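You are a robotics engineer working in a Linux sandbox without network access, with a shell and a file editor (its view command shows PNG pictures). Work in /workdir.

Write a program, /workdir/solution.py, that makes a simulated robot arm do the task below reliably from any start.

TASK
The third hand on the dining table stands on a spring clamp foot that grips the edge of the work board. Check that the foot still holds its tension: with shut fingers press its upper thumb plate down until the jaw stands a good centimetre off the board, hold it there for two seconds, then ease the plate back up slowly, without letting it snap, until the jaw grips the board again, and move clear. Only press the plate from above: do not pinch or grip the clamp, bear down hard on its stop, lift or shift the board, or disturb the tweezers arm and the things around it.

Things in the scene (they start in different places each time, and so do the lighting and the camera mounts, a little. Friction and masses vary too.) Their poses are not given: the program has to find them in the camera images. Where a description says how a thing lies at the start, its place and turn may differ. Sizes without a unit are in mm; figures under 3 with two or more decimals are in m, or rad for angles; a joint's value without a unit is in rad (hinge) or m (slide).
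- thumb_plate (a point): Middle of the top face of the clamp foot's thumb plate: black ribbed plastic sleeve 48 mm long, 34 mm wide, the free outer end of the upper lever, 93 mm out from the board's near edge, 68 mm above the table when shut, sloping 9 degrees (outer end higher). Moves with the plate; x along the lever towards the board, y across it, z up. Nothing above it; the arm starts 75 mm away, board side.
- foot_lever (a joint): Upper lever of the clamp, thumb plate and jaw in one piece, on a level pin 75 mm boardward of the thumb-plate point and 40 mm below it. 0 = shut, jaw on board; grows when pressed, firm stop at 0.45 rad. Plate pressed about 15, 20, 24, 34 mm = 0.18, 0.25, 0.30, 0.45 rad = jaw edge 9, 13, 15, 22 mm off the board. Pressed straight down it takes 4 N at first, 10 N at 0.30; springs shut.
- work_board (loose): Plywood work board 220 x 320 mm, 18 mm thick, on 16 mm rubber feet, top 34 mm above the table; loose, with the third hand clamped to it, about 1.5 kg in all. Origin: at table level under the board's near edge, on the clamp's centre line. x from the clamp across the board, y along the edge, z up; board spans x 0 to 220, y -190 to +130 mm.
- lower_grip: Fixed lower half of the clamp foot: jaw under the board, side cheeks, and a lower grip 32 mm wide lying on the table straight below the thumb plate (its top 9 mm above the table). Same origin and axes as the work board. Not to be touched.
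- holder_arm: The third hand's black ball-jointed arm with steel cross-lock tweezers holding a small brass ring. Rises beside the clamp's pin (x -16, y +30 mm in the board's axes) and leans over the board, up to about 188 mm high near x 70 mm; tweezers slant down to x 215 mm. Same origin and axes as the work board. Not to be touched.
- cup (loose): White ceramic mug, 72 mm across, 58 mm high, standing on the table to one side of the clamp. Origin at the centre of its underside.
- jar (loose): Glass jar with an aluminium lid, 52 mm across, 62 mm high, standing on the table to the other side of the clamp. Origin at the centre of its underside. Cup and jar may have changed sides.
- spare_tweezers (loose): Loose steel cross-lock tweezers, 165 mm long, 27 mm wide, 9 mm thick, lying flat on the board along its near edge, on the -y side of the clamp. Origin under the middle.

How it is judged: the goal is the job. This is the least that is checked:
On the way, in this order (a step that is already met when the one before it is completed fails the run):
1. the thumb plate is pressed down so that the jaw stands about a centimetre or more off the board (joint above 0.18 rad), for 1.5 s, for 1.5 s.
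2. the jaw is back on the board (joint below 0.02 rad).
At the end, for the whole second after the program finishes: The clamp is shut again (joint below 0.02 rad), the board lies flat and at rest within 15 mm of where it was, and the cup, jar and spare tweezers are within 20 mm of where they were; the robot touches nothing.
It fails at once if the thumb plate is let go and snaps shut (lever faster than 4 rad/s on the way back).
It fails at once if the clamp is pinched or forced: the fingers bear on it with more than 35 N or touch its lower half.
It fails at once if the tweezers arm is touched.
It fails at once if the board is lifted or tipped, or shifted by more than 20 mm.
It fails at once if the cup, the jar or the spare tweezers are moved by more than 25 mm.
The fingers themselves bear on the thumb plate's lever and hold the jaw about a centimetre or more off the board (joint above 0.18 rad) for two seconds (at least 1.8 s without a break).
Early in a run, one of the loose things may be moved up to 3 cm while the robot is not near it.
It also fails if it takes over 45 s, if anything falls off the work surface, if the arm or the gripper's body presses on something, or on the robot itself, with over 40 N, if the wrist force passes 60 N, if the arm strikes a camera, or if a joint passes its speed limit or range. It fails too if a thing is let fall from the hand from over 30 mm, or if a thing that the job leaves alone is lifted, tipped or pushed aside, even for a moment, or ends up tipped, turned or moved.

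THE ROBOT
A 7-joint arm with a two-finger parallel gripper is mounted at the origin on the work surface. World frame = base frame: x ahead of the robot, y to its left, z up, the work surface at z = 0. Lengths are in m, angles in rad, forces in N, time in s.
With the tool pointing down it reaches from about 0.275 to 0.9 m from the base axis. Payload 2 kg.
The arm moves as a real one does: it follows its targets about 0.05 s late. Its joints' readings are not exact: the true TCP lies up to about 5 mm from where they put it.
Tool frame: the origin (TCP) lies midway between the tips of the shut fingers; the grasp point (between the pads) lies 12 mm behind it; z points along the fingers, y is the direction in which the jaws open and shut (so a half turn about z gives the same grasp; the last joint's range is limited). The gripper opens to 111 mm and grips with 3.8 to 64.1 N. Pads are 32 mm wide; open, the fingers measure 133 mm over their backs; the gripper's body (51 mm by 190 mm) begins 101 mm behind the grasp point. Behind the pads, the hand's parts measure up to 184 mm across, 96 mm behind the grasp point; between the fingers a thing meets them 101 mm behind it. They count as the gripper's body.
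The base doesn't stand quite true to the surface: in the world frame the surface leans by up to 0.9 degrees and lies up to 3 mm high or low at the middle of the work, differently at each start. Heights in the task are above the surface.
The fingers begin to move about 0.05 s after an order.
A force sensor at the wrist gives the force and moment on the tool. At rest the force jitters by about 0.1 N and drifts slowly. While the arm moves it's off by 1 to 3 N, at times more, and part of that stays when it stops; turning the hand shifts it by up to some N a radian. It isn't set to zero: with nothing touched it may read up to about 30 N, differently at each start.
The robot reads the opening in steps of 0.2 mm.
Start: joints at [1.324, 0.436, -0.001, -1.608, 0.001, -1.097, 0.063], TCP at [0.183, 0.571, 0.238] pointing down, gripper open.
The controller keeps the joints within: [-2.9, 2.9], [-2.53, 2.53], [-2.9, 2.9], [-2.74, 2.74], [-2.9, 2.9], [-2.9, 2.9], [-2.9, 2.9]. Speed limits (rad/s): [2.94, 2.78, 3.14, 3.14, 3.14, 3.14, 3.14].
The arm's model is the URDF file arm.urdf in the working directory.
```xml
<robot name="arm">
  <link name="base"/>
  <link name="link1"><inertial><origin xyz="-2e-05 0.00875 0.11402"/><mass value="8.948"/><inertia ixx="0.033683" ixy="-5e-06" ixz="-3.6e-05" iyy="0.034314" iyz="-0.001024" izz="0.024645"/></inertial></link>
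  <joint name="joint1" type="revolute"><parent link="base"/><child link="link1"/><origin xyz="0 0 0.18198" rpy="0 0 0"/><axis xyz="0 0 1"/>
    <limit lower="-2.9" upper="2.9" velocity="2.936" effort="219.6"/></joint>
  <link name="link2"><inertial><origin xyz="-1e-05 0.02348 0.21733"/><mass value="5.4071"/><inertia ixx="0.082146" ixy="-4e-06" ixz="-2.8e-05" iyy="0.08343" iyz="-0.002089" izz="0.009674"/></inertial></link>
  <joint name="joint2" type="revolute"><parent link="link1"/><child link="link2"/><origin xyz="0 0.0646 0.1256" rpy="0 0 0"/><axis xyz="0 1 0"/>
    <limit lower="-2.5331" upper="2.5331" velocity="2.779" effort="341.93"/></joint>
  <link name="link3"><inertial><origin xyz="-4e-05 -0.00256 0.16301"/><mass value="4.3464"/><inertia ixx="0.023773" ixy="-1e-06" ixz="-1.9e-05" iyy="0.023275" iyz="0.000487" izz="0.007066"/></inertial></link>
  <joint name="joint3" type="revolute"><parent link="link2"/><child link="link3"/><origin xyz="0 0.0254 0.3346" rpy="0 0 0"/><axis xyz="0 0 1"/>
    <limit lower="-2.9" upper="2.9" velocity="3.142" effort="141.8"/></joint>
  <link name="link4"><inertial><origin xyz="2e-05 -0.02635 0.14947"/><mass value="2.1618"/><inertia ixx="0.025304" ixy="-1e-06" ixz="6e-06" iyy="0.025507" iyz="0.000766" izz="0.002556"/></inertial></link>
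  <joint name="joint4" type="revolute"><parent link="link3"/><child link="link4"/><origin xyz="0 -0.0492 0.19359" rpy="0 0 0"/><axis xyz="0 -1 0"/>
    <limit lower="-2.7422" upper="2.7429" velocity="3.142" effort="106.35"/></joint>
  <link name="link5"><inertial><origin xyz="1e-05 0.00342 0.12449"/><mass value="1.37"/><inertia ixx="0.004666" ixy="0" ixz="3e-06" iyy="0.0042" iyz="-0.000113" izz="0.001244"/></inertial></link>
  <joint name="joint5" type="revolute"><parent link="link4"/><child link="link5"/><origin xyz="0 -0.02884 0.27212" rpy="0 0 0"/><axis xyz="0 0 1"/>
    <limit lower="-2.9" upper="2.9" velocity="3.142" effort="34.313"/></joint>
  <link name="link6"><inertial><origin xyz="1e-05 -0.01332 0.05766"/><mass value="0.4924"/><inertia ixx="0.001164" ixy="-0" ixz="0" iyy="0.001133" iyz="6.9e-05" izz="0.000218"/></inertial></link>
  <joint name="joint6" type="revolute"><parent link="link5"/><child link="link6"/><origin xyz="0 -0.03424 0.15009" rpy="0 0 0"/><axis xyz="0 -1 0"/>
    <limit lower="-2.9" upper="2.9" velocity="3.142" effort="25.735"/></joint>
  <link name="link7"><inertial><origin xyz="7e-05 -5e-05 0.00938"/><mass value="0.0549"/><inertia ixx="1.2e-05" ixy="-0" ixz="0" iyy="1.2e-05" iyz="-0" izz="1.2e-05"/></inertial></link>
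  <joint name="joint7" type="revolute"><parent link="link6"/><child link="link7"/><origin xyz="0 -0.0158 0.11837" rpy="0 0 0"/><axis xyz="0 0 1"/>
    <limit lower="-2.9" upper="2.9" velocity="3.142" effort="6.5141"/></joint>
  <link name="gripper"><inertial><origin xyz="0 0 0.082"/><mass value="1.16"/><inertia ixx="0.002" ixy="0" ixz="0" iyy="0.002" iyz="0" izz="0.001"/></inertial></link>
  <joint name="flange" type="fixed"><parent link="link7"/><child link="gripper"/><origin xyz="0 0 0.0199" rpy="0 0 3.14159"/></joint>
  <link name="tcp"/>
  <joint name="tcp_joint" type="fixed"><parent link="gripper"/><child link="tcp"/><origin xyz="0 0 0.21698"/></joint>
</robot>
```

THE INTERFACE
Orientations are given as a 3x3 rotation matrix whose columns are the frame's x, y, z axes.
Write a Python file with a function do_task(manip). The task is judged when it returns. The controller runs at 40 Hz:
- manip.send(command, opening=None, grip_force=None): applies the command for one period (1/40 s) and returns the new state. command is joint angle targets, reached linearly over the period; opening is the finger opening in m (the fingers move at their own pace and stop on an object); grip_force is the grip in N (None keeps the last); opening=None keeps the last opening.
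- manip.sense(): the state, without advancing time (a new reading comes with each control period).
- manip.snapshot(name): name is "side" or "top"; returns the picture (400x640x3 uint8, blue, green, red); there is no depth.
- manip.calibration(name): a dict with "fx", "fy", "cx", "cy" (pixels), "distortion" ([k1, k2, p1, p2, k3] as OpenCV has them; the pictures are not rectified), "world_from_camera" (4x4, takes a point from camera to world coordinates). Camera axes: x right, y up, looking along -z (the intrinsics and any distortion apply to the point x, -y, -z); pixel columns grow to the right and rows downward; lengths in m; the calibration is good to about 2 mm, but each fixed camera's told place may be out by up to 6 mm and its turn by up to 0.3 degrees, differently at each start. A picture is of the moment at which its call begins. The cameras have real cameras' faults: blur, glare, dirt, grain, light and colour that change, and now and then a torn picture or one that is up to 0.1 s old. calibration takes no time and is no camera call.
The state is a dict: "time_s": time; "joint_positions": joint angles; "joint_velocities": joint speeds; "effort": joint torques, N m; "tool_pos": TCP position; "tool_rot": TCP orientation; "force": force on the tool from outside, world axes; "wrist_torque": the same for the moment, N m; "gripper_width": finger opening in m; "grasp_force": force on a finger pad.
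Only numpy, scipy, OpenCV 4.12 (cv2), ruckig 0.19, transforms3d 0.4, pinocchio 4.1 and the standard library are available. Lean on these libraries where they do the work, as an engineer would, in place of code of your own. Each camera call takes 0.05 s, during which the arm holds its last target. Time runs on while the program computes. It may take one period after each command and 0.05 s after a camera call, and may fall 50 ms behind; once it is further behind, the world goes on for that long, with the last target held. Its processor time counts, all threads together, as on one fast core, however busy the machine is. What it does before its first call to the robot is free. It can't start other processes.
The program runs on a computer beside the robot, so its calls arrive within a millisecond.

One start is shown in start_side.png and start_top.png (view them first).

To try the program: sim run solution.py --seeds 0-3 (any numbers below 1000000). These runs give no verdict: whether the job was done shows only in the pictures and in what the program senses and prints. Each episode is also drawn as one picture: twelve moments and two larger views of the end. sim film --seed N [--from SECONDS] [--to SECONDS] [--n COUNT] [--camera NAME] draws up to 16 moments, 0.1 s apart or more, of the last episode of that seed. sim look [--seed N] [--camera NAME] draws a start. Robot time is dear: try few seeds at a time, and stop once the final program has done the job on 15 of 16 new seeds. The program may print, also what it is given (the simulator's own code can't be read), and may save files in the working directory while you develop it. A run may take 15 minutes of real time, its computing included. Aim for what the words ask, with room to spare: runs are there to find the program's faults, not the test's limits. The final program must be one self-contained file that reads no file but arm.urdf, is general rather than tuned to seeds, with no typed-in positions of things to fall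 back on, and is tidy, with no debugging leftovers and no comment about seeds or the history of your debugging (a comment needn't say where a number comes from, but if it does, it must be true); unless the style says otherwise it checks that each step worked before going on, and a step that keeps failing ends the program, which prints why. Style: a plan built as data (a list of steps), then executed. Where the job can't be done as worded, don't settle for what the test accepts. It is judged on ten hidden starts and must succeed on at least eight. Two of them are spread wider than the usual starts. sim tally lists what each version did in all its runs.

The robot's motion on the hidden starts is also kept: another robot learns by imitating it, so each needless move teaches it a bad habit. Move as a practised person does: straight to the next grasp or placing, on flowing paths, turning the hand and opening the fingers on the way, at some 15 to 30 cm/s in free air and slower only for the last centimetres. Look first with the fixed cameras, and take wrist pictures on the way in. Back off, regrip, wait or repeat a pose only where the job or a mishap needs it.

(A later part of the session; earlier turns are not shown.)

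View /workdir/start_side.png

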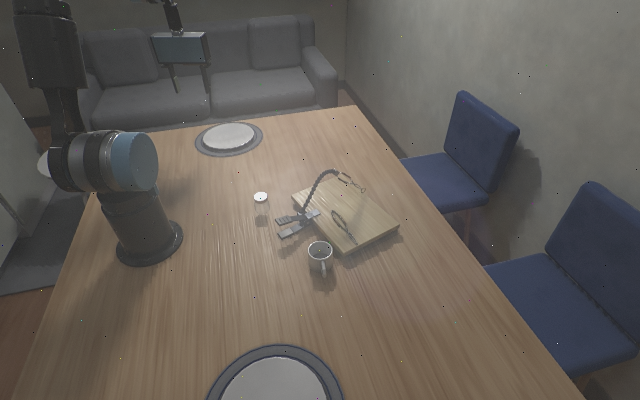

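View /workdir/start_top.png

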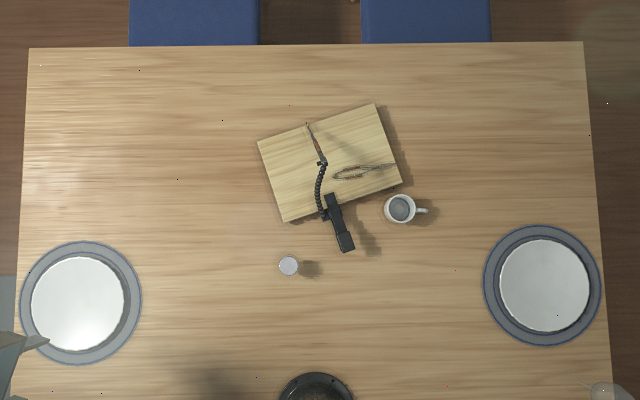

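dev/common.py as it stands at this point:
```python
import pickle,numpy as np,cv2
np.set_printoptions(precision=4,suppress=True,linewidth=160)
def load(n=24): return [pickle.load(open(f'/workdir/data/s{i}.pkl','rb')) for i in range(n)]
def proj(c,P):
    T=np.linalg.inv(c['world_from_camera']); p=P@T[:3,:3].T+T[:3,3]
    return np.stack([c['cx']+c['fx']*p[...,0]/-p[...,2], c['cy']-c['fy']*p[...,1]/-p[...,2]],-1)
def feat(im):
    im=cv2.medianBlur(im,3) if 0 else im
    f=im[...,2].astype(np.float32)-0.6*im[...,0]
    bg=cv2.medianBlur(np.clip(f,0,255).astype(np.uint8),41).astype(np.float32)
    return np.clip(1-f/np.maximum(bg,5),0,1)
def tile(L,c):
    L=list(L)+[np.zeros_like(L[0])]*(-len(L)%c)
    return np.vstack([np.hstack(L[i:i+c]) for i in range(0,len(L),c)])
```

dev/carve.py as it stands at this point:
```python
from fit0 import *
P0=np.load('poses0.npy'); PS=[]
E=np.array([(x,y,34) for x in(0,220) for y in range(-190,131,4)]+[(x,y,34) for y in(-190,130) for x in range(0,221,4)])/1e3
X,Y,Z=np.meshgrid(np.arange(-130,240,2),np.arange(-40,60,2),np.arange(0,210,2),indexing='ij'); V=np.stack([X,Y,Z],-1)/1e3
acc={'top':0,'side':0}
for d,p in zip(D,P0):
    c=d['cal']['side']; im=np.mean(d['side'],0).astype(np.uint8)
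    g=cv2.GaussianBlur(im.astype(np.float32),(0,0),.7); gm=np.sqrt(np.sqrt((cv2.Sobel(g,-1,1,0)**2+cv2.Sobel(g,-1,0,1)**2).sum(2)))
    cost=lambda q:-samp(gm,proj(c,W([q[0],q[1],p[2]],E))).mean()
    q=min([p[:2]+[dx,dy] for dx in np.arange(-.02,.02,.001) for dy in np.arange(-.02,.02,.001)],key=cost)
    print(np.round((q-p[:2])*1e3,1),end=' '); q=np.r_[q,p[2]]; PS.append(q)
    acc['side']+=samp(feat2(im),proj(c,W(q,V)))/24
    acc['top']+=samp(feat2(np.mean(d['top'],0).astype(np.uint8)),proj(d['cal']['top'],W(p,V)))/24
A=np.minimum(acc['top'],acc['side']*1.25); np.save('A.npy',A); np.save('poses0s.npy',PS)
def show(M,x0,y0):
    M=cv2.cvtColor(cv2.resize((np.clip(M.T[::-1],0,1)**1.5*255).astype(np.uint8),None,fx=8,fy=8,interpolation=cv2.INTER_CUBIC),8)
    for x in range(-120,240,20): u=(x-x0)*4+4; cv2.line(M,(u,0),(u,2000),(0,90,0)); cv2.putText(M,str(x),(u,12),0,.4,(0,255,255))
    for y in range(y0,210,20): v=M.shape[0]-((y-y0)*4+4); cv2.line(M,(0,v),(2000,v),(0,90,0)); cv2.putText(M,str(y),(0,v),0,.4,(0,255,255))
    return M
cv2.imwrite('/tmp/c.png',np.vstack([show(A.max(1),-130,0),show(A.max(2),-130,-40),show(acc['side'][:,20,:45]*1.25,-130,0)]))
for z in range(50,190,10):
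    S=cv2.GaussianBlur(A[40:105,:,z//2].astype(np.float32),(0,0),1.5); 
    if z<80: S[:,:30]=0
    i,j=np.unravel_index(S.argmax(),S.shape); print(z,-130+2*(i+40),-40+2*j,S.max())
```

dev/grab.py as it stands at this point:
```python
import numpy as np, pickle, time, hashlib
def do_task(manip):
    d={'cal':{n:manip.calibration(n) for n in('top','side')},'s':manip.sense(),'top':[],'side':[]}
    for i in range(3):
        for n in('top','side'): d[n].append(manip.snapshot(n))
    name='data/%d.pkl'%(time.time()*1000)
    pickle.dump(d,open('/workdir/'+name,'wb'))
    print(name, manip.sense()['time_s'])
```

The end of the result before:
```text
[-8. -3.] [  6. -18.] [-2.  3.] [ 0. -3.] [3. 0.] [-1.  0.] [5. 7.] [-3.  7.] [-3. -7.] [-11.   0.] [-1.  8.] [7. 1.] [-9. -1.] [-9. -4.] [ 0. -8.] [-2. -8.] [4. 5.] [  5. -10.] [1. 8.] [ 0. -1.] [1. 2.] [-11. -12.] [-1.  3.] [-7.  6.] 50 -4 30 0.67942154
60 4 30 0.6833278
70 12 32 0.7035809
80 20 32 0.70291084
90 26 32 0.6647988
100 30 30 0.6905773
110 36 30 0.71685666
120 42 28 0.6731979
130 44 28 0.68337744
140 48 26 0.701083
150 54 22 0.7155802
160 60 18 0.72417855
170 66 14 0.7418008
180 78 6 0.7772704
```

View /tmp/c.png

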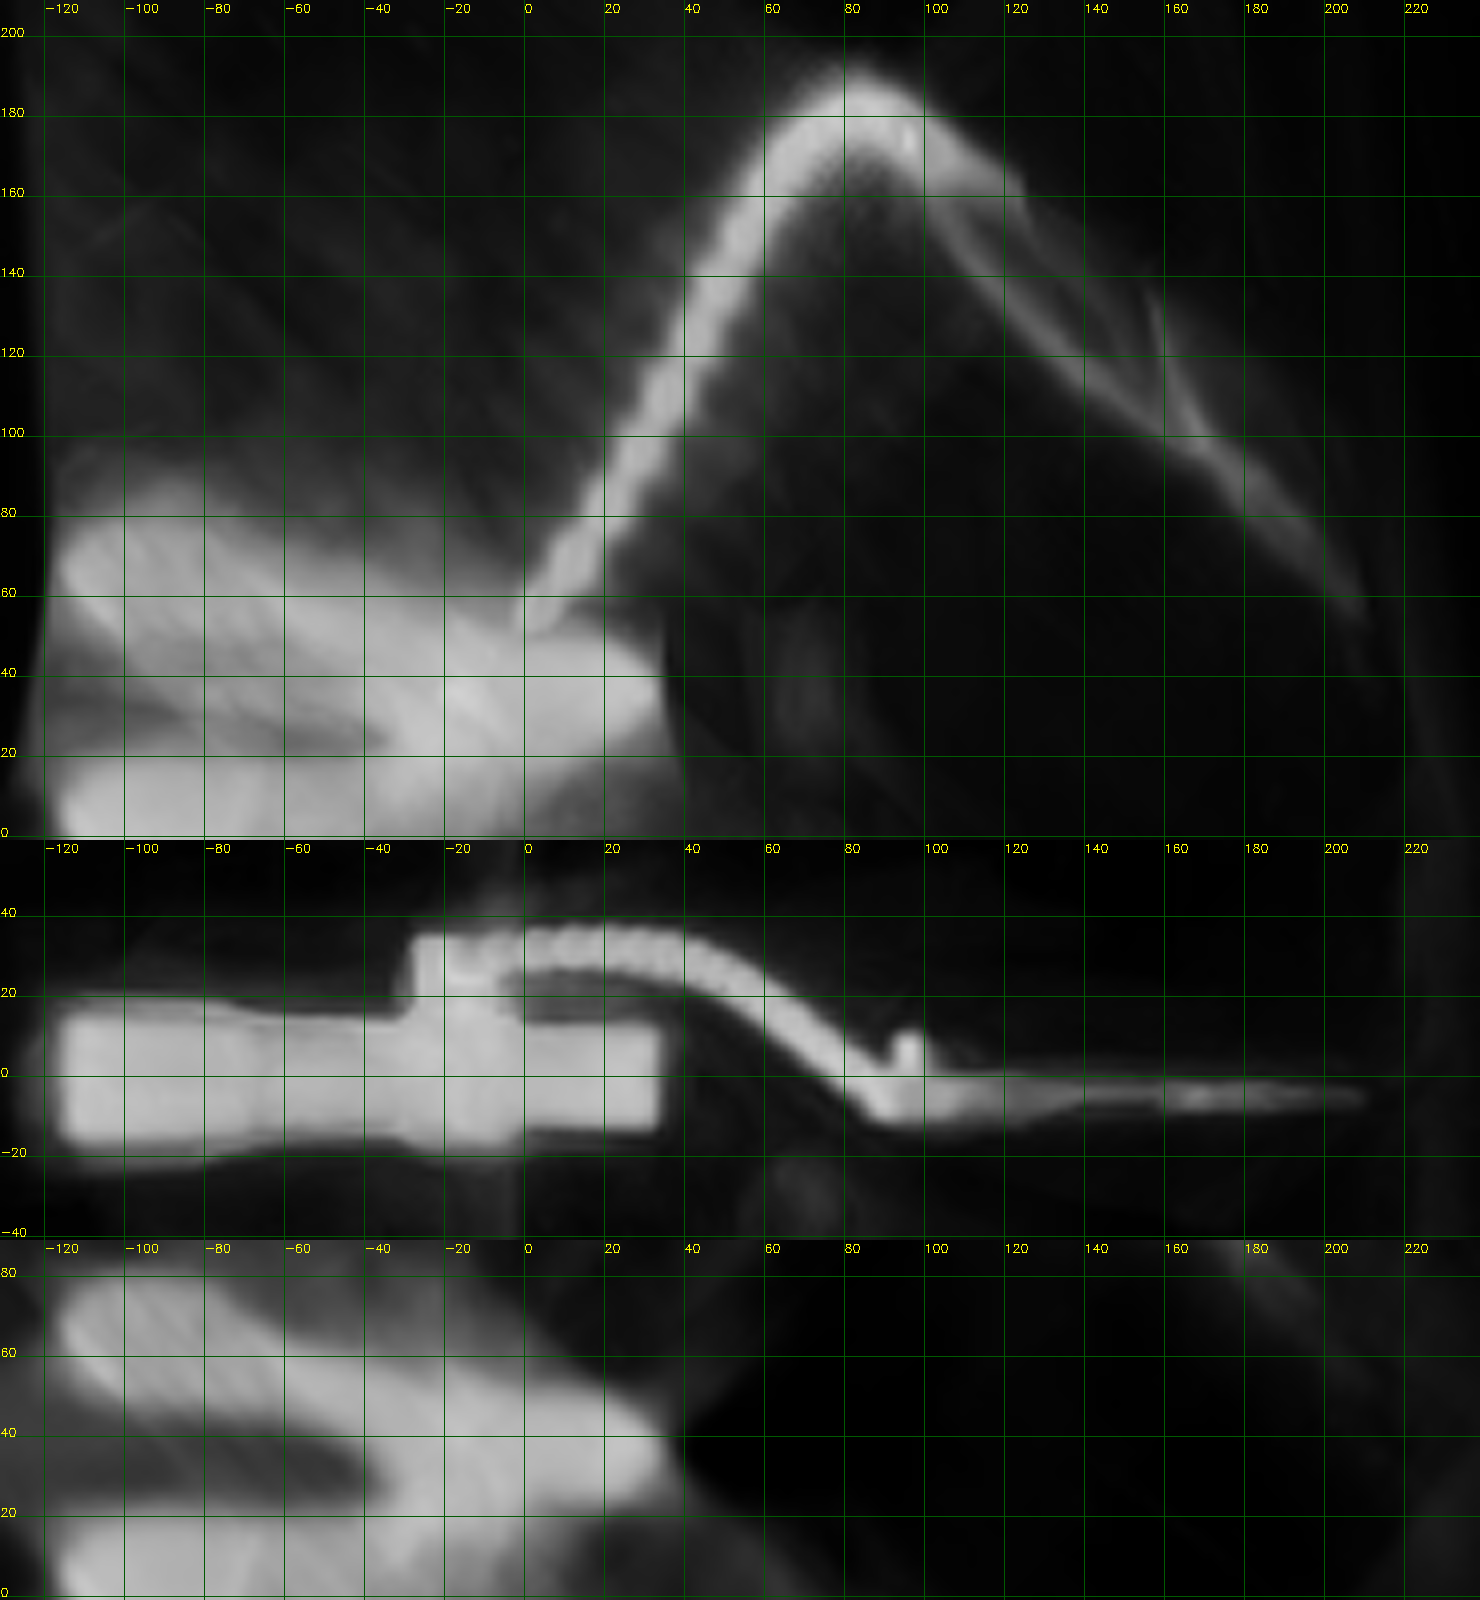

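```bash
cd /workdir; cat > solution.py <<'E'
"""Check the spring clamp foot of a third hand: press its thumb plate, hold it, ease it back up.

The clamp is found by matching its silhouette in the two fixed cameras, and the height of its
thumb plate by touch. The job itself is the list PLAN at the end of the file.
"""
from dataclasses import dataclass
from itertools import product
from typing import Callable

import cv2
import numpy as np
import pinocchio as pin
from ruckig import InputParameter, Ruckig, Trajectory
from scipy.interpolate import BPoly, CubicSpline
from scipy.spatial.transform import Rotation

cv2.setNumThreads(1)

DT = 1 / 40
UP = np.array([0.0, 0.0, 1.0])

# The third hand in the board's axes (x across the board, y along its edge, z up).
THUMB_PLATE = np.array([-0.093, 0.0, 0.068])
LEVER_PIN = np.array([-0.018, 0.0, 0.028])
# Slabs in mm: (x, top z) of one end, (x, top z) of the other, y range, thickness.
CLAMP_SLABS = [
    ((-117, 72), (-69, 64), (-17, 17), 8),   # thumb plate
    ((-69, 61), (-18, 46), (-13, 13), 3),    # upper lever
    ((-18, 46), (33, 38), (-13, 13), 4),     # jaw
    ((-117, 9), (-69, 9), (-16, 16), 9),     # lower grip
    ((-69, 7), (-18, 12), (-13, 13), 4),     # lower lever
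    ((-30, 40), (-5, 40), (-17, 17), 30),    # side cheeks
    ((-28, 34), (-5, 34), (13, 36), 12),     # bracket of the holder arm
]
# Centre line of the holder arm and its tweezers: x, y, z, radius.
HOLDER = 1e-3 * np.array([
    (-16, 30, 34, 6), (-4, 30, 48, 6), (12, 32, 70, 6), (26, 32, 92, 6), (36, 30, 112, 6),
    (48, 26, 140, 6), (60, 18, 162, 6), (70, 12, 175, 6), (80, 4, 180, 6), (92, -5, 177, 6),
    (106, -5, 166, 5), (140, -5, 128, 3), (172, -5, 95, 2), (205, -5, 62, 1)])

# Seeing
SEARCH_RADII = (0.25, 0.92)     # distances from the base axis at which the clamp is looked for
GOOD_MATCH = 0.55               # least correlation of silhouette and picture
MOVED = 0.005                   # a smaller shift of the thumb plate needs no new aim

# Moving
TRAVEL_SPEED, TRAVEL_ACCEL = 0.28, 0.6
TOUCH_SPEED, EASE_SPEED, GENTLE_ACCEL = 0.03, 0.015, 0.15
HOVER = 0.025                   # height over the thumb plate at which the slow descent begins
SEARCH_DEPTH = 0.014            # how far below its expected height the plate is felt for
CLEAR_HEIGHT = 0.10

# Pressing
PRESS_ANGLE = 0.30              # the jaw stands 15 mm off the board, well short of the stop
LEAST_ANGLE = 0.22
HOLD_TIME = 2.1
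TOUCH_FORCE, SPRING_FORCE, FORCE_LIMIT = 2.0, 4.0, 22.0


class StepFailed(Exception):
    """A step did not have the effect it should have."""


# ---------------------------------------------------------------------------------------------
# Geometry. A pose of the clamp is (x, y, yaw): where its thumb plate is and how the board lies.

def turn_about_z(yaw):
    c, s = np.cos(yaw), np.sin(yaw)
    return np.array([[c, -s, 0.0], [s, c, 0.0], [0.0, 0.0, 1.0]])


def place(points, pose):
    """Board axes to world axes."""
    return (points - THUMB_PLATE * (1, 1, 0)) @ turn_about_z(pose[2]).T + (pose[0], pose[1], 0.0)


def box(*ranges):
    return np.array(list(product(*ranges)), float)


def clamp_solids():
    """The third hand as convex solids, each given by its corners."""
    solids = [1e-3 * np.array([(x, y, z - down) for x, z in (a, b) for y in ys for down in (0, thick)])
              for a, b, ys, thick in CLAMP_SLABS]
    ball = box((-1, 0, 1), (-1, 0, 1), (-1, 0, 1))
    ball = ball[ball.any(axis=1)]
    ball /= np.linalg.norm(ball, axis=1, keepdims=True)
    balls = [joint[:3] + joint[3] * ball for joint in HOLDER]
    return solids + [np.vstack(pair) for pair in zip(balls, balls[1:])]


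CLAMP_SOLIDS = clamp_solids()


def plate_travel(angle):
    """How far the thumb plate has moved, in the board's axes, at a lever angle."""
    lever = THUMB_PLATE - LEVER_PIN
    return Rotation.from_rotvec(np.multiply.outer(angle, (0, -1, 0))).apply(lever) - lever


# ---------------------------------------------------------------------------------------------
# Seeing

class View:
    """One picture, reduced to how unlike the surrounding wood each pixel is (0 to 1)."""

    def __init__(self, calibration, picture, robot_solids):
        c = calibration
        world_from_camera = np.asarray(c["world_from_camera"])
        self.eye = world_from_camera[:3, 3]
        self.axes = world_from_camera[:3, :3] * (1, -1, -1)
        self.focal, self.centre = np.array([c["fx"], c["fy"]]), np.array([c["cx"], c["cy"]])
        if np.any(c["distortion"]):
            matrix = np.array([[c["fx"], 0, c["cx"]], [0, c["fy"], c["cy"]], [0, 0, 1]])
            picture = cv2.undistort(picture, matrix, np.asarray(c["distortion"]))

        # Wood is red and bright; the clamp is dark, or grey where it glints.
        warmth = picture[..., 2].astype(np.float32) - 0.75 * picture[..., 0].astype(np.float32)
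        coarse = cv2.resize(warmth, None, fx=0.25, fy=0.25, interpolation=cv2.INTER_AREA)
        coarse = cv2.medianBlur(np.clip(coarse, 5, 255).astype(np.uint8), 15)
        wood = cv2.resize(coarse.astype(np.float32), warmth.shape[::-1])
        self.unlike = np.clip(1 - warmth / wood, 0, 1)
        self.visible = np.ones(warmth.shape, np.uint8)
        self.fill(self.visible, [self.project(solid) for solid in robot_solids], 0)

    def project(self, points):
        local = (points - self.eye) @ self.axes
        return self.centre + self.focal * local[..., :2] / np.maximum(local[..., 2:], 0.05)

    @staticmethod
    def fill(canvas, outlines, value):
        for outline in outlines:
            cv2.fillConvexPoly(canvas, cv2.convexHull(np.rint(outline).astype(np.int32)), value)

    def silhouette(self, pose, rim=4, fine=4):
        """The clamp's silhouette, the rim of background around it, and their place in the picture."""
        outlines = [self.project(place(solid, pose)) for solid in CLAMP_SOLIDS]
        every = np.vstack(outlines)
        corner = np.floor(every.min(axis=0)).astype(int) - rim
        size = np.ceil(every.max(axis=0)).astype(int) + rim + 1 - corner
        canvas = np.zeros(fine * size[::-1], np.uint8)
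        self.fill(canvas, [(outline - corner + 0.5) * fine - 0.5 for outline in outlines], 1)
        shape = cv2.resize(canvas.astype(np.float32), tuple(size), interpolation=cv2.INTER_AREA)
        disc = cv2.getStructuringElement(cv2.MORPH_ELLIPSE, (2 * rim - 1, 2 * rim - 1))
        return shape, cv2.dilate(shape, disc) - shape, corner

    @staticmethod
    def crop(image, corner, size):
        shift = np.array([[1, 0, -corner[0]], [0, 1, -corner[1]]], float)
        return cv2.warpAffine(image, shift, (int(size[0]), int(size[1])), flags=cv2.INTER_NEAREST)

    def scores(self, pose, shifts):
        """How well the clamp fits the picture at each of a grid of small shifts from a pose."""
        shape, rim, corner = self.silhouette(pose)
        middle = place(LEVER_PIN + 0.04 * UP, pose)
        pixels = self.project(middle + shifts) - self.project(middle)
        margin = int(np.abs(pixels).max()) + 3
        window = (corner - margin, np.add(shape.shape[::-1], 2 * margin))
        evidence = (self.crop(self.unlike, *window) - 0.35) * self.crop(self.visible, *window)
        table = cv2.matchTemplate(evidence, shape - rim * float(shape.sum() / rim.sum()), cv2.TM_CCORR)
        return cv2.remap(table, (pixels + margin).astype(np.float32), None, cv2.INTER_CUBIC)

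    def match(self, pose):
        """Correlation of the clamp's silhouette with the picture; 0 if too little is in sight."""
        shape, rim, corner = self.silhouette(pose)
        window = (corner, shape.shape[::-1])
        seen = (shape + rim > 0.5) & (self.crop(self.visible, *window) > 0)
        if shape[seen].sum() < 0.25 * shape.sum():
            return 0.0
        unlike = self.crop(self.unlike, *window)[seen]
        return float(np.corrcoef(shape[seen], unlike)[0, 1]) if unlike.std() > 0 else 0.0

    def candidates(self, count=5):
        """Rough poses from a search of the whole work area, best first."""
        xs = np.arange(-0.110, 0.026, 0.015)
        spine = np.column_stack([xs, 0 * xs, np.interp(xs, (-0.117, -0.069, 0.033), (0.072, 0.064, 0.038))])
        across = np.array([0, 1, 0])
        on = np.vstack([spine - 0.006 * across, spine + 0.006 * across, HOLDER[1:-2, :3]])
        off = np.vstack([spine - 0.030 * across, spine[:5] + 0.030 * across,
                         HOLDER[2:-2, :3] + 0.022 * across, box((-0.132, 0.047), (-0.006, 0.006), (0.05,))])
        probes = np.vstack([on, off])
        weights = np.r_[np.full(len(on), 1 / len(on)), np.full(len(off), -1 / len(off))]
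        smooth = cv2.GaussianBlur(self.unlike, (0, 0), 1.3) * self.visible

        def sample(image, points):
            return cv2.remap(image, self.project(points).astype(np.float32), None, cv2.INTER_LINEAR)

        # The thumb plate is a dark patch too narrow to survive an opening.
        narrow = cv2.morphologyEx(smooth, cv2.MORPH_TOPHAT, np.ones((27, 27), np.uint8))
        axis = np.arange(-SEARCH_RADII[1], SEARCH_RADII[1], 0.007)
        grid = np.stack(np.meshgrid(axis, axis, THUMB_PLATE[2]), axis=-1)[:, :, 0]
        radius = np.hypot(grid[..., 0], grid[..., 1])
        darkness = sample(narrow, grid) * (radius > SEARCH_RADII[0]) * (radius < SEARCH_RADII[1])
        spots = grid.reshape(-1, 3)[np.argsort(-darkness.ravel())[:1200]] * (1, 1, 0)
        yaws = np.linspace(-np.pi, np.pi, 72, endpoint=False)
        table = np.array([sample(smooth, spots[:, None] + place(probes, (0, 0, yaw))) @ weights
                          for yaw in yaws])
        poses = []
        for _ in range(count):
            i, j = np.unravel_index(table.argmax(), table.shape)
            poses.append(np.array([spots[j, 0], spots[j, 1], yaws[i]]))
            near = np.linalg.norm(spots - spots[j], axis=1) < 0.03
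            table[np.outer(np.cos(yaws - yaws[i]) > 0.9, near)] = -1
        return poses


def best_change(views, poses, reach, turn):
    """The change of pose, within a reach and a turn, that best fits all the views together."""
    change = np.zeros(3)
    for span, turns in ((reach, np.linspace(-turn, turn, 5)), (0.008, np.linspace(-turn, turn, 3) / 4)):
        axis = np.arange(-span, span + 1e-6, 0.001)
        shifts = np.stack(np.meshgrid(axis, axis, 0.0), axis=-1)[:, :, 0]
        table = np.array([sum(view.scores(pose + change + (0, 0, t), shifts)
                              for view, pose in zip(views, poses)) for t in turns])
        k, row, column = np.unravel_index(table.argmax(), table.shape)
        change += (axis[column], axis[row], turns[k])
    return change


def triangulate(eyes, poses):
    """The point nearest to the lines of sight to the thumb plate and to the plate's known height."""
    normal, target = 2 * np.outer(UP, UP), 2 * THUMB_PLATE[2] * UP
    for eye, pose in zip(eyes, poses):
        sight = place(THUMB_PLATE, pose) - eye
        across = np.eye(3) - np.outer(sight, sight) / (sight @ sight)
        normal, target = normal + across, target + across @ eye
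    return np.linalg.solve(normal, target)
E
cd dev; cat > t1.py <<'E'
import sys,time; sys.path.insert(0,'..')
from common import *
import solution as S
D=load(); P0=np.load('poses0.npy'); P1=np.load('poses0s.npy')
def ref(p): return np.r_[p[:2]-.093*np.array([np.cos(p[2]),np.sin(p[2])]),p[2]]
def err(p,r): e=p-r; e[2]=(e[2]+np.pi)%(2*np.pi)-np.pi; return np.r_[e[:2]*1e3,np.degrees(e[2])]
np.set_printoptions(precision=1)
for i,d in enumerate(D):
  for k in range(3):
    t=time.process_time(); v=S.View(d['cal']['top'],d['top'][k],[]); t1=time.process_time(); C=v.candidates(); t2=time.process_time()
    C=[c+S.best_change([v],[c],.012,.1) for c in C]; m=[v.match(c) for c in C]; t3=time.process_time(); p=C[np.argmax(m)]
    s=S.View(d['cal']['side'],d['side'][k],[]); q=p+S.best_change([s],[p],.03,.03); t4=time.process_time()
    print(i,k,' '.join('%.2f'%x for x in m),err(p,ref(P0[i])),'side %.2f'%s.match(q),err(q,ref(P1[i])),np.diff([t,t1,t2,t3,t4])*1e3 if k==0 and i<3 else '')
E
python3 t1.py
```

```text
0 0 0.89 0.49 0.48 0.47 0.50 [ 0.1  0.4 -1.1] side 0.84 [ 4.1 -0.6  1.1] [  9.8 308.2  65.6  15.7]
0 1 0.89 0.48 0.49 0.47 0.48 [ 0.1  0.4 -1.1] side 0.84 [ 4.1 -0.6  1.1] 
0 2 0.89 0.48 0.48 0.47 0.47 [ 0.1  0.4 -1.1] side 0.84 [ 4.1 -0.6  1.1] 
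1 0 0.89 0.48 0.50 0.51 0.51 [ 0.2 -0.7  0. ] side 0.80 [-0.8 -0.7 -1.3] [  2.5 309.   71.9  13. ]
1 1 0.89 0.48 0.50 0.51 0.51 [ 0.2 -0.7  0. ] side 0.81 [-0.8 -0.7 -1.3] 
1 2 0.89 0.48 0.50 0.51 0.49 [ 0.2 -0.7  0. ] side 0.81 [-0.8 -0.7 -1.3] 
2 0 0.88 0.56 0.49 0.51 0.52 [ 0.2 -1.2 -0. ] side 0.85 [ 1.2  0.8 -0.5] [  1.5 336.2  67.7  13.4]
2 1 0.88 0.56 0.49 0.48 0.45 [ 0.2 -0.2 -0. ] side 0.85 [ 0.2 -0.2 -0.5] 
2 2 0.89 0.56 0.49 0.50 0.51 [ 0.2 -1.2 -0. ] side 0.85 [ 1.2  0.8 -0.5] 
3 0 0.89 0.48 0.49 0.47 0.50 [-0.8 -1.5 -0.1] side 0.67 [-3.8  1.5 -0.5] 
3 1 0.89 0.48 0.49 0.48 0.50 [-0.8 -1.5 -0.1] side 0.67 [-3.8  1.5 -0.5] 
3 2 0.89 0.48 0.49 0.50 0.48 [-0.8 -1.5 -0.1] side 0.67 [-3.8  1.5 -0.5] 
4 0 0.92 0.47 0.48 0.48 0.47 [ 1.8 -2.3  0.4] side 0.71 [-1.2 -1.3 -0.9] 
4 1 0.92 0.47 0.48 0.48 0.47 [ 1.8 -2.3  0.4] side 0.71 [ 2.8 -3.3  2.6] 
4 2 0.92 0.48 0.48 0.54 0.38 [ 1.8 -2.3  0.4] side 0.71 [-1.2 -1.3 -0.9] 
5 0 0.53 0.50 0.49 0.51 0.50 [-472.3  515.1   86. ] side 0.12 [-449.3  553.1   87.3] 
5 1 0.53 0.50 0.49 0.52 0.49 [-473.3  515.1   86. ] side 0.12 [-454.3  553.1   87.8] 
5 2 0.52 0.50 0.49 0.51 0.50 [-472.3  515.1   86. ] side 0.13 [-454.3  553.1   87.8] 
6 0 0.86 0.50 0.49 0.48 0.47 [ 0.5 -1.2 -0.2] side 0.91 [-1.5  1.8 -1.1] 
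6 1 0.86 0.50 0.51 0.48 0.46 [ 0.5 -1.2 -0.2] side 0.91 [-1.5  1.8 -1.1] 
6 2 0.87 0.49 0.49 0.47 0.46 [ 0.5 -1.2 -0.2] side 0.90 [-1.5  1.8 -1.1] 
7 0 0.87 0.48 0.50 0.48 0.48 [ 0.3 -1.5  0.3] side 0.75 [-0.7 -0.5 -1. ] 
7 1 0.87 0.48 0.50 0.48 0.49 [ 0.3 -1.5  0.3] side 0.75 [-0.7 -0.5 -1. ] 
7 2 0.87 0.48 0.50 0.48 0.49 [ 0.3 -1.5  0.3] side 0.69 [ 0.3 -1.5 -1.8] 
8 0 0.88 0.48 0.50 0.51 0.49 [ 0.3 -3.   1. ] side 0.75 [ 2.3 -7.   2.7] 
8 1 0.88 0.49 0.48 0.50 0.50 [ 0.3 -3.   1. ] side 0.75 [ 2.3 -7.   2.7] 
8 2 0.88 0.49 0.48 0.51 0.49 [ 0.3 -3.   1. ] side 0.75 [ 2.3 -7.   2.7] 
9 0 0.87 0.56 0.46 0.44 0.43 [ 1.2 -0.6 -0.4] side 0.84 [-0.8 -1.6  0.4] 
9 1 0.87 0.56 0.44 0.39 0.43 [ 1.2 -0.6 -0.4] side 0.83 [-0.8 -1.6  0.4] 
9 2 0.86 0.56 0.47 0.42 0.41 [ 1.2 -0.6 -0.4] side 0.84 [-0.8 -1.6  0.4] 
10 0 0.91 0.49 0.51 0.48 0.51 [ 2.7 -1.7 -0.2] side 0.76 [ 2.7 -0.7  1. ] 
10 1 0.91 0.50 0.50 0.49 0.51 [ 2.7 -1.7 -0.2] side 0.76 [ 2.7 -0.7  1. ] 
10 2 0.92 0.50 0.52 0.48 0.51 [ 1.7 -0.7 -0.2] side 0.77 [3.7 0.3 1. ] 
11 0 0.83 0.48 0.46 0.47 0.48 [ 0.8 -1.  -0.5] side 0.69 [-0.2 -3.  -0.1] 
11 1 0.81 0.46 0.45 0.45 0.42 [-0.2 -2.  -0.5] side 0.74 [ 1.8  1.  -0.1] 
11 2 0.45 0.47 0.48 0.42 0.43 [-241.2 -747.  -104.8] side 0.45 [-237.2 -778.  -105.2] 
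12 0 0.88 0.47 0.49 0.49 0.49 [-1.7 -1.3 -0.5] side 0.80 [0.3 2.7 1.2] 
12 1 0.88 0.47 0.49 0.49 0.50 [-2.7 -0.3 -0.5] side 0.80 [-1.7  2.7 -0.5] 
12 2 0.88 0.46 0.48 0.49 0.49 [-1.7 -1.3 -0.5] side 0.80 [0.3 3.7 1.6] 
13 0 0.82 0.47 0.48 0.46 0.49 [-0.6 -0.5 -0.5] side 0.87 [ 0.4  2.5 -0.9] 
13 1 0.82 0.48 0.45 0.47 0.50 [-1.6 -1.5 -0.5] side 0.87 [ 0.4  3.5 -0.9] 
13 2 0.82 0.47 0.51 0.50 0.44 [-1.6 -1.5 -0.5] side 0.87 [ 0.4  3.5 -0.9] 
14 0 0.84 0.48 0.52 0.50 0.46 [-1.4 -1.  -0.3] side 0.74 [-2.4  2.  -0.8] 
14 1 0.84 0.49 0.51 0.49 0.46 [-1.4 -1.  -0.3] side 0.74 [-2.4  2.  -0.8] 
14 2 0.84 0.49 0.50 0.47 0.44 [-1.4 -1.  -0.3] side 0.70 [-2.4  2.  -0.8] 
15 0 0.80 0.47 0.49 0.48 0.50 [-1.7 -0.6 -0.4] side 0.81 [-0.7  2.4 -0.4] 
15 1 0.80 0.48 0.50 0.50 0.48 [-1.7 -0.6 -0.4] side 0.81 [-0.7  2.4 -0.4] 
15 2 0.80 0.48 0.49 0.51 0.48 [-1.7 -0.6 -0.4] side 0.81 [-0.7  2.4 -0.4] 
16 0 0.86 0.47 0.50 0.50 0.43 [-0.1  0.2 -0.3] side 0.82 [-3.1 -1.8  0.5] 
16 1 0.87 0.48 0.50 0.48 0.42 [-0.1  0.2 -0.3] side 0.82 [-1.1 -1.8  0.1] 
16 2 0.87 0.48 0.51 0.41 0.51 [-0.1  0.2 -0.3] side 0.82 [-3.1 -1.8  0.5] 
17 0 0.90 0.47 0.53 0.49 0.51 [ 2.4 -2.3 -0.7] side 0.75 [-1.6 -0.3 -2. ] 
17 1 0.90 0.47 0.54 0.49 0.48 [ 2.4 -2.3 -0.7] side 0.75 [-1.6 -0.3 -2. ] 
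17 2 0.90 0.48 0.53 0.48 0.48 [ 2.4 -2.3 -0.7] side 0.74 [-1.6 -0.3 -2. ] 
18 0 0.88 0.37 0.46 0.46 0.47 [-0.7 -1.2 -0. ] side 0.68 [ 0.3 -4.2  2.1] 
18 1 0.89 0.34 0.48 0.47 0.50 [-0.7 -1.2 -0. ] side 0.69 [ 0.3 -4.2  2.1] 
18 2 0.88 0.36 0.47 0.48 0.50 [-0.7 -1.2 -0. ] side 0.67 [-0.7 -5.2  2.1] 
19 0 0.87 0.49 0.49 0.44 0.49 [ 0.2 -0.7  0.6] side 0.86 [0.2 0.3 0.6] 
19 1 0.87 0.50 0.47 0.45 0.47 [ 0.2 -0.7  0.6] side 0.86 [0.2 0.3 0.6] 
19 2 0.87 0.49 0.47 0.45 0.49 [ 0.2 -0.7  0.6] side 0.83 [-0.8  0.3  0.2] 
20 0 0.88 0.48 0.51 0.53 0.50 [ 0.3 -1.2  1. ] side 0.89 [1.3 2.8 0.5] 
20 1 0.87 0.49 0.50 0.52 0.48 [ 1.3 -0.2  1. ] side 0.89 [1.3 2.8 0.5] 
20 2 0.88 0.49 0.49 0.51 0.52 [ 1.3 -0.2  1. ] side 0.89 [1.3 2.8 0.5] 
21 0 0.90 0.46 0.53 0.46 0.47 [-0.1  0.6 -0.6] side 0.82 [ 2.9  0.6 -0.1] 
21 1 0.90 0.52 0.45 0.46 0.47 [-0.1  0.6 -0.6] side 0.83 [ 2.9  0.6 -0.1] 
21 2 0.90 0.46 0.55 0.46 0.48 [-0.1  0.6 -0.6] side 0.82 [ 2.9  0.6 -0.1] 
22 0 0.87 0.50 0.50 0.49 0.50 [-1.  -1.  -0.8] side 0.91 [2.  1.  0.1] 
22 1 0.87 0.49 0.49 0.48 0.50 [-1.  -1.  -0.8] side 0.91 [2.  1.  0.1] 
22 2 0.87 0.49 0.49 0.48 0.49 [-1.  -1.  -0.8] side 0.91 [2.  1.  0.1] 
23 0 0.90 0.46 0.49 0.42 0.46 [ 0.5 -0.4  0.1] side 0.86 [ 1.5 -4.4  1.4] 
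23 1 0.90 0.46 0.49 0.41 0.46 [ 0.5 -0.4  0.1] side 0.86 [ 1.5 -4.4  1.4] 
23 2 0.90 0.46 0.49 0.41 0.46 [ 0.5 -0.4  0.1] side 0.86 [ 1.5 -4.4  1.4]
```

```bash
cd /workdir; python3 - <<'E'
s=open('solution.py').read()
a=s.index("        def sample(image, points):"); b=s.index("        poses = []\n")
s=s[:a]+'''        def sample(points):
            return cv2.remap(smooth, self.project(points).astype(np.float32), None, cv2.INTER_LINEAR)

        # The thumb plate is darker than what lies around it in most directions.
        axis = np.arange(-SEARCH_RADII[1], SEARCH_RADII[1], 0.006)
        grid = np.stack(np.meshgrid(axis, axis, THUMB_PLATE[2]), axis=-1)[:, :, 0]
        radius = np.hypot(grid[..., 0], grid[..., 1])
        plan = sample(grid)
        patch = cv2.blur(plan, (4, 4)) - cv2.blur(plan, (13, 13))
        crest = patch > cv2.dilate(patch, np.ones((7, 7), np.uint8)) - 0.06
        spots = grid[crest & (patch > 0.1) & (radius > SEARCH_RADII[0]) & (radius < SEARCH_RADII[1])]
        if not len(spots):
            return []
        yaws = np.linspace(-np.pi, np.pi, 60, endpoint=False)
        table = np.array([sample(spots[:, None] * (1, 1, 0) + place(probes, (0, 0, yaw))) @ weights
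                          for yaw in yaws])
'''+s[b:]
s=s.replace("def candidates(self, count=5)","def candidates(self, count=4)")
s=s.replace('''GOOD_MATCH = 0.55               # least correlation of silhouette and picture
''','''SURE_MATCH, FAIR_MATCH = 0.65, 0.5   # correlation of silhouette and picture: to find, to follow
''')
s+='''

# ---------------------------------------------------------------------------------------------
# Moving

def timing(length, speed, accel, start_speed=0.0, end_speed=0.0):
    """Jerk-limited progress along a path: the distance covered after each control period."""
    wish = InputParameter(1)
    wish.current_position, wish.current_velocity = [0.0], [start_speed]
    wish.target_position, wish.target_velocity = [length], [end_speed]
    wish.max_velocity, wish.max_acceleration, wish.max_jerk = [speed], [accel], [5 * accel]
    trajectory = Trajectory(1)
    Ruckig(1).calculate(wish, trajectory)
    count = max(1, round(trajectory.duration / DT))
    return [trajectory.at_time(trajectory.duration * (i + 1) / count)[0][0] for i in range(count)]


def curve(*controls):
    """Points along a Bezier curve."""
    return BPoly(np.array(controls)[:, None], [0, 1])(np.linspace(0, 1, 80))


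def smooth_step(u):
    return u * u * (3 - 2 * u)


class Robot:
    """The arm, with its fingers shut and pointing down; yaw is the heading of the tool's x axis."""

    def __init__(self, manip):
        self.model = pin.buildModelFromUrdf("arm.urdf")
        self.data = self.model.createData()
        self.tcp = self.model.getFrameId("tcp")
        self.manip = manip
        self.state = manip.sense()
        self.joints = np.array(self.state["joint_positions"])
        self.position = np.array(self.state["tool_pos"])
        self.yaw = np.arctan2(self.state["tool_rot"][1][0], self.state["tool_rot"][0][0])
        self.speed = 0.0

    def solve(self, position, yaw, joints):
        """Joint angles for a tool pose, starting from nearby ones; joint 3 keeps the elbow up."""
        rotation = turn_about_z(yaw) * (1, -1, -1)
        joints, free = joints.copy(), [0, 1, 3, 4, 5, 6]
        for _ in range(20):
            jacobian = pin.computeFrameJacobian(self.model, self.data, joints, self.tcp, pin.LOCAL_WORLD_ALIGNED)
            tool = pin.updateFramePlacement(self.model, self.data, self.tcp)
            error = np.r_[position - tool.translation, pin.log3(rotation @ tool.rotation.T)]
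            if np.linalg.norm(error) < 1e-6:
                return joints
            joints[free] += np.linalg.lstsq(jacobian[:, free], error, rcond=1e-4)[0]
        raise StepFailed(f"the arm cannot reach {np.round(position, 3)}")

    def go(self, position, yaw=None):
        """One control period towards a tool pose."""
        yaw = self.yaw if yaw is None else yaw
        joints = self.solve(position, yaw, self.joints)
        if (np.any(np.abs(joints - self.joints) > 0.8 * DT * self.model.velocityLimit)
                or np.any(np.abs(joints) > self.model.upperPositionLimit - 0.05)):
            raise StepFailed("the path would take a joint near its limits")
        self.speed = np.linalg.norm(position - self.position) / DT
        self.joints, self.position, self.yaw = joints, np.array(position), yaw
        self.state = self.manip.send(joints, opening=0.0, grip_force=20.0)

    def follow(self, points, speed, accel, end_speed=0.0, yaw=None):
        """Move along a path from the present speed, yielding after each period."""
        run = np.r_[0, np.cumsum(np.linalg.norm(np.diff(points, axis=0), axis=1))]
        path, first_yaw = CubicSpline(run, points), self.yaw
        turn = 0.0 if yaw is None else yaw - first_yaw
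        progress = timing(run[-1], speed, accel, min(self.speed, speed), end_speed)
        for i, distance in enumerate(progress, 1):
            self.go(path(distance), first_yaw + turn * smooth_step(i / len(progress)))
            yield
        self.speed = end_speed

    def move(self, *args, **kwargs):
        for _ in self.follow(*args, **kwargs):
            pass

    def solids(self):
        """The arm and hand as generous convex solids, for telling what they hide from a camera."""
        pin.framesForwardKinematics(self.model, self.data, np.array(self.state["joint_positions"]))
        tool, cube = self.data.oMf[self.tcp], box((-1, 1), (-1, 1), (-1, 1))
        half_span = self.state["gripper_width"] / 2 + 0.022
        hand = [box((-0.026, 0.026), (-half_span, half_span), (-0.12, 0.008)),
                box((-0.040, 0.040), (-0.110, 0.110), (-0.23, -0.095))]
        joints = [self.data.oMi[i].translation for i in range(1, 8)] + [tool.translation + 0.2 * UP]
        radii = (0.10, 0.10, 0.08, 0.07, 0.06, 0.055, 0.045)
        return ([part @ tool.rotation.T + tool.translation for part in hand]
                + [np.vstack([a + r * cube, b + r * cube]) for a, b, r in zip(joints, joints[1:], radii)])

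    def look(self, camera):
        return View(self.manip.calibration(camera), self.manip.snapshot(camera), self.solids())

    @property
    def height(self):
        return self.state["tool_pos"][2]

    @property
    def push(self):
        """Upward force on the tool, with the sensor's offset still in it."""
        return self.state["force"][2]


def clear_of_holder(path, pose):
    """Whether fingers and hand pass the holder arm with room to spare, even if the board is moved."""
    offset = place(HOLDER[:, :3], pose) - path[:, None]
    apart, above = np.hypot(offset[..., 0], offset[..., 1]), offset[..., 2]
    return not np.any((above > -0.04) & (apart < 0.08) | (above > 0.08) & (apart < 0.14))


def path_to_hover(start, goal, pose):
    """The shortest of a family of curves that come down on the goal clear of the holder and the base."""
    middle = (start + goal) / 2 * (1, 1, 0)
    outward, paths = middle / np.linalg.norm(middle), []
    for lift, drop, bow in product((0, 0.04, 0.08, 0.14), (0.06, 0.10, 0.15, 0.20, 0.26), (0, 0.1, 0.2)):
        over = goal + drop * UP
        path = curve(start, middle + (start[2] + lift) * UP + bow * outward, over, goal + drop / 2 * UP, goal)
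        if np.hypot(path[:, 0], path[:, 1]).min() > min(0.33, np.hypot(*goal[:2]) - 0.01) \\
                and clear_of_holder(path, pose):
            paths.append(path)
    if not paths:
        raise StepFailed("there is no clear path to the thumb plate")
    return min(paths, key=lambda path: np.linalg.norm(np.diff(path, axis=0), axis=1).sum())


# ---------------------------------------------------------------------------------------------
# The job

class Job:
    """The steps of the job and what they have learnt so far. Each raises StepFailed if it fails."""

    def __init__(self, robot):
        self.robot = robot
        self.pose = None            # of the clamp, from both cameras
        self.plate_height = None
        self.seen = {}              # the clamp's pose as each camera on its own has it
        self.contact = None         # where the tool touched the shut plate, while it bears on it
        self.free_push = None       # what the force sensor reads with nothing touched
        self.held_force = None

    @property
    def hover_point(self):
        return np.array([*self.pose[:2], self.plate_height + HOVER])

    @property
    def load(self):
        return self.robot.push - self.free_push

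    def hand_yaw(self):
        """The hand's long side lies across the lever; of the two such headings, the nearer."""
        return self.robot.yaw + (self.pose[2] - self.robot.yaw + np.pi / 2) % np.pi - np.pi / 2

    def lever_path(self, first, last):
        """The arc on which the tool goes with the thumb plate between two lever angles."""
        return self.contact + plate_travel(np.linspace(first, last, 20)) @ turn_about_z(self.pose[2]).T

    def lever_angle(self, height):
        angles = np.linspace(0, 0.45, 46)
        return np.interp(self.contact[2] - height, -plate_travel(angles)[:, 2], angles)

    def find_clamp(self):
        top, side = self.robot.look("top"), self.robot.look("side")
        poses = [pose + best_change([top], [pose], 0.012, 0.1) for pose in top.candidates()]
        if not poses:
            raise StepFailed("nothing like the clamp is in the top picture")
        from_top = max(poses, key=top.match)
        from_side = from_top + best_change([side], [from_top], 0.03, 0.02)
        top_match, side_match = top.match(from_top), side.match(from_side)
        if max(top_match, (top_match + side_match) / 2) < SURE_MATCH:
            raise StepFailed(f"the clamp is not recognised (matches {top_match:.2f}, {side_match:.2f})")
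        if side_match < FAIR_MATCH:
            from_side = from_top
        plate = triangulate([top.eye, side.eye], [from_top, from_side])
        self.pose, self.plate_height = np.array([*plate[:2], from_top[2]]), plate[2]
        self.seen = {"top": from_top, "side": from_side}
        print(f"thumb plate at {np.round(plate, 3)}, board turned {np.degrees(from_top[2]):.0f} deg "
              f"(matches {top_match:.2f}, {side_match:.2f})")

    def reach_over_plate(self):
        robot = self.robot
        path = path_to_hover(robot.position, self.hover_point, self.pose)
        robot.move(path, TRAVEL_SPEED, TRAVEL_ACCEL, TOUCH_SPEED, self.hand_yaw())
        if np.linalg.norm(robot.state["tool_pos"] - self.hover_point) > 0.015:
            raise StepFailed("the hand did not arrive over the thumb plate")
        if robot.state["gripper_width"] > 0.002:
            raise StepFailed("the fingers did not shut")

    def clamp_change(self):
        """How the clamp has moved since it was seen. The top camera helps if the side one is in doubt."""
        views, poses = [], []
        for camera in ("side", "top"):
            views.append(self.robot.look(camera))
            poses.append(self.seen[camera])
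            change = best_change(views, poses, 0.04, 0.1)
            match = max(view.match(pose + change) for view, pose in zip(views, poses))
            if match > SURE_MATCH and np.hypot(*change[:2]) < MOVED:
                break
        print(f"clamp change {np.round(change, 3)} match {match:.2f} views {len(views)}")
        if match < FAIR_MATCH:
            raise StepFailed(f"the clamp is not seen near where it was (match {match:.2f})")
        return change

    def confirm_aim(self):
        """The board may have been moved while the hand was on its way."""
        change = self.clamp_change()
        if np.hypot(*change[:2]) > MOVED:
            print(f"the clamp has moved by {1e3 * np.hypot(*change[:2]):.0f} mm: aiming anew")
            self.pose = self.pose + change
            self.seen = {camera: pose + change for camera, pose in self.seen.items()}
            self.robot.speed = 0.0
            self.robot.move(curve(self.robot.position, self.hover_point), TRAVEL_SPEED, TRAVEL_ACCEL)

    def touch_plate(self):
        robot = self.robot
        bottom = self.hover_point - (HOVER + SEARCH_DEPTH) * UP
        pushes, heights = [robot.push], [robot.height]
        for _ in robot.follow(curve(robot.position, bottom), TOUCH_SPEED, TRAVEL_ACCEL):
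            pushes.append(robot.push)
            heights.append(robot.height)
            if len(pushes) < 10:
                continue
            self.free_push = np.median(pushes[-10:-4])
            if min(pushes[-2:]) > self.free_push + TOUCH_FORCE:
                onset = np.flatnonzero(np.array(pushes) < self.free_push + TOUCH_FORCE / 2)[-1]
                self.contact = np.array([*robot.position[:2], heights[onset]])
                return
        raise StepFailed("the fingers felt no thumb plate")

    def press_plate(self):
        robot = self.robot
        path = self.lever_path(self.lever_angle(robot.position[2]), PRESS_ANGLE)
        path += np.outer(np.linspace(1, 0, len(path)), robot.position - path[0])
        for _ in robot.follow(path, TOUCH_SPEED, GENTLE_ACCEL):
            if self.load > FORCE_LIMIT:
                raise StepFailed(f"the plate resists with {self.load:.0f} N")
        self.check_held_open()

    def check_held_open(self):
        angle = self.lever_angle(self.robot.height)
        if angle < LEAST_ANGLE or not SPRING_FORCE < self.load < FORCE_LIMIT:
            raise StepFailed(f"the lever is at {angle:.2f} rad and pushes back with {self.load:.1f} N")

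    def hold_plate(self):
        loads = []
        for _ in range(round(HOLD_TIME / DT)):
            self.robot.go(self.robot.position)
            self.check_held_open()
            loads.append(self.load)
        self.held_force = np.median(loads)
        print(f"held {1e3 * (self.contact[2] - self.robot.height):.0f} mm down for {HOLD_TIME} s "
              f"against {self.held_force:.1f} N")

    def ease_plate_up(self):
        robot = self.robot
        arc = self.lever_path(self.lever_angle(robot.position[2]), -0.05)
        arc += robot.position - arc[0]
        for _ in robot.follow(arc, EASE_SPEED, GENTLE_ACCEL, EASE_SPEED):
            pass
        self.contact = None

    def move_clear(self):
        robot = self.robot
        away = turn_about_z(self.pose[2]) @ (-0.03, 0, CLEAR_HEIGHT)
        robot.move(curve(robot.position, robot.position + CLEAR_HEIGHT / 2 * UP, robot.position + away),
                   TRAVEL_SPEED, TRAVEL_ACCEL)

    def confirm_clamp_in_place(self):
        if np.hypot(*self.clamp_change()[:2]) > 0.01:
            raise StepFailed("the clamp is not where it was")


@dataclass(frozen=True)
class Step:
    name: str
    action: Callable[[Job], None]
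    tries: int = 1


PLAN = [
    Step("find the clamp", Job.find_clamp, tries=5),
    Step("reach over the thumb plate", Job.reach_over_plate),
    Step("confirm the aim", Job.confirm_aim, tries=3),
    Step("touch the thumb plate", Job.touch_plate),
    Step("press the plate down", Job.press_plate),
    Step("hold the jaw open", Job.hold_plate),
    Step("ease the plate up", Job.ease_plate_up),
    Step("move clear", Job.move_clear),
    Step("confirm the clamp is in place", Job.confirm_clamp_in_place, tries=3),
]


def do_task(manip):
    job = Job(Robot(manip))
    for step in PLAN:
        for _ in range(step.tries):
            try:
                step.action(job)
                break
            except StepFailed as failure:
                print(f"{step.name}: {failure}")
        else:
            print(f"stopped: could not {step.name}")
            return
    print("done")
'''
open('solution.py','w').write(s)
E
cd dev; python3 t1.py | awk '{print}' | awk 'NR<=9 || $3<0.84'
cat > wrap.txt <<'E'


_orig = do_task
def do_task(manip):
    import pickle, time
    L={'st':[],'pics':[],'marks':[]}
    class M:
        def sense(s): return manip.sense()
        def calibration(s,n): return manip.calibration(n)
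        def snapshot(s,n):
            st=manip.sense(); im=manip.snapshot(n); L['pics'].append((n,st,im,L['marks'][-1][0])); return im
        def send(s,q,**k):
            st=manip.send(q,**k); L['st'].append((np.array(q),st)); return st
    def wrap(step):
        def f(job):
            L['marks'].append((step.name,manip.sense()['time_s']))
            try: step.action(job)
            finally:
                for k in('pose','seen','contact','free_push','plate_height'):
                    if getattr(job,k) is not None: L[k]=getattr(job,k)
            if step.name.startswith('hold'):
                job.robot.manip.snapshot('side')
        return Step(step.name,f,*[getattr(step,k) for k in list(step.__dataclass_fields__)[2:]])
    PLAN[:]=[wrap(s) for s in PLAN]
    try: _orig(M())
    finally:
        L['cal']={n:manip.calibration(n) for n in('top','side')}
        name='data/%d.pkl'%(time.time()*1e6); pickle.dump(L,open('/workdir/'+name,'wb')); print(name,[(a[:5],round(b,2)) for a,b in L['marks']])
E
cat > run.sh <<'E'
cd /workdir; cat solution.py dev/wrap.txt > dev/logged.py; sim run dev/logged.py --seeds $1 | tee /tmp/o.txt
python3 - <<'F'
import re,os
for s,f in re.findall(r'seed (\d+):.*?(data/\d+\.pkl)',open('/tmp/o.txt').read(),re.S): os.rename(f,f'data/r{s}.pkl')
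F
E
```

```text
0 0 0.91 0.48 0.50 0.49 [ 1.1 -1.6 -0.1] side 0.84 [ 2.1 -0.6  0.3] [ 10.  290.1  56.   17. ]
0 1 0.90 0.48 0.50 0.50 [ 0.1 -1.6 -0.1] side 0.85 [ 3.1 -0.6  0.3] 
0 2 0.90 0.48 0.50 0.49 [ 0.1 -1.6 -0.1] side 0.85 [ 3.1 -0.6  0.3] 
1 0 0.88 0.54 0.48 0.51 [ 0.2 -1.7  0.4] side 0.80 [-0.8 -0.7 -0.8] [  1.6 283.2  58.8  13.3]
1 1 0.88 0.54 0.47 0.51 [ 0.2 -1.7  0.4] side 0.81 [-0.8 -1.7  0. ] 
1 2 0.88 0.54 0.48 0.51 [ 0.2 -1.7  0.4] side 0.81 [-0.8 -1.7  0. ] 
2 0 0.88 0.49 0.49 0.56 [ 0.2 -1.2 -0. ] side 0.85 [ 1.2  0.8 -0.5] [  1.4 253.1  52.9  12.2]
2 1 0.88 0.86 0.48 0.50 [ 0.2 -1.2 -0. ] side 0.85 [ 1.2  0.8 -0.5] 
2 2 0.89 0.49 0.56 0.48 [ 0.2 -1.2 -0. ] side 0.85 [ 1.2  0.8 -0.5] 
11 0 0.82 0.47 0.46 0.75 [-0.2 -2.  -0.4] side 0.69 [-0.2 -2.   0. ] 
11 1 0.81 0.45 0.48 0.46 [-0.2 -2.  -0.4] side 0.75 [ 0.8 -0.   0. ] 
11 2 0.76 0.43 0.46 0.48 [-0.2 -2.  -0.4] side 0.76 [0.8 1.  0. ] 
13 0 0.81 0.48 0.48 0.52 [-0.6 -1.5 -0.6] side 0.87 [ 0.4  3.5 -1.1] 
13 1 0.82 0.48 0.48 0.48 [-0.6 -0.5 -0.6] side 0.87 [ 0.4  3.5 -1.1] 
13 2 0.81 0.46 0.50 0.48 [-0.6 -0.5 -0.6] side 0.87 [ 0.4  3.5 -1.1] 
15 0 0.79 0.47 0.50 0.48 [-1.7 -0.6 -0.9] side 0.80 [ 0.3  1.4 -0. ] 
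15 1 0.79 0.47 0.50 0.48 [-1.7 -0.6 -0.9] side 0.80 [ 0.3  1.4 -0. ] 
15 2 0.79 0.47 0.50 0.50 [-1.7 -0.6 -0.9] side 0.80 [ 0.3  1.4 -0. ]
```

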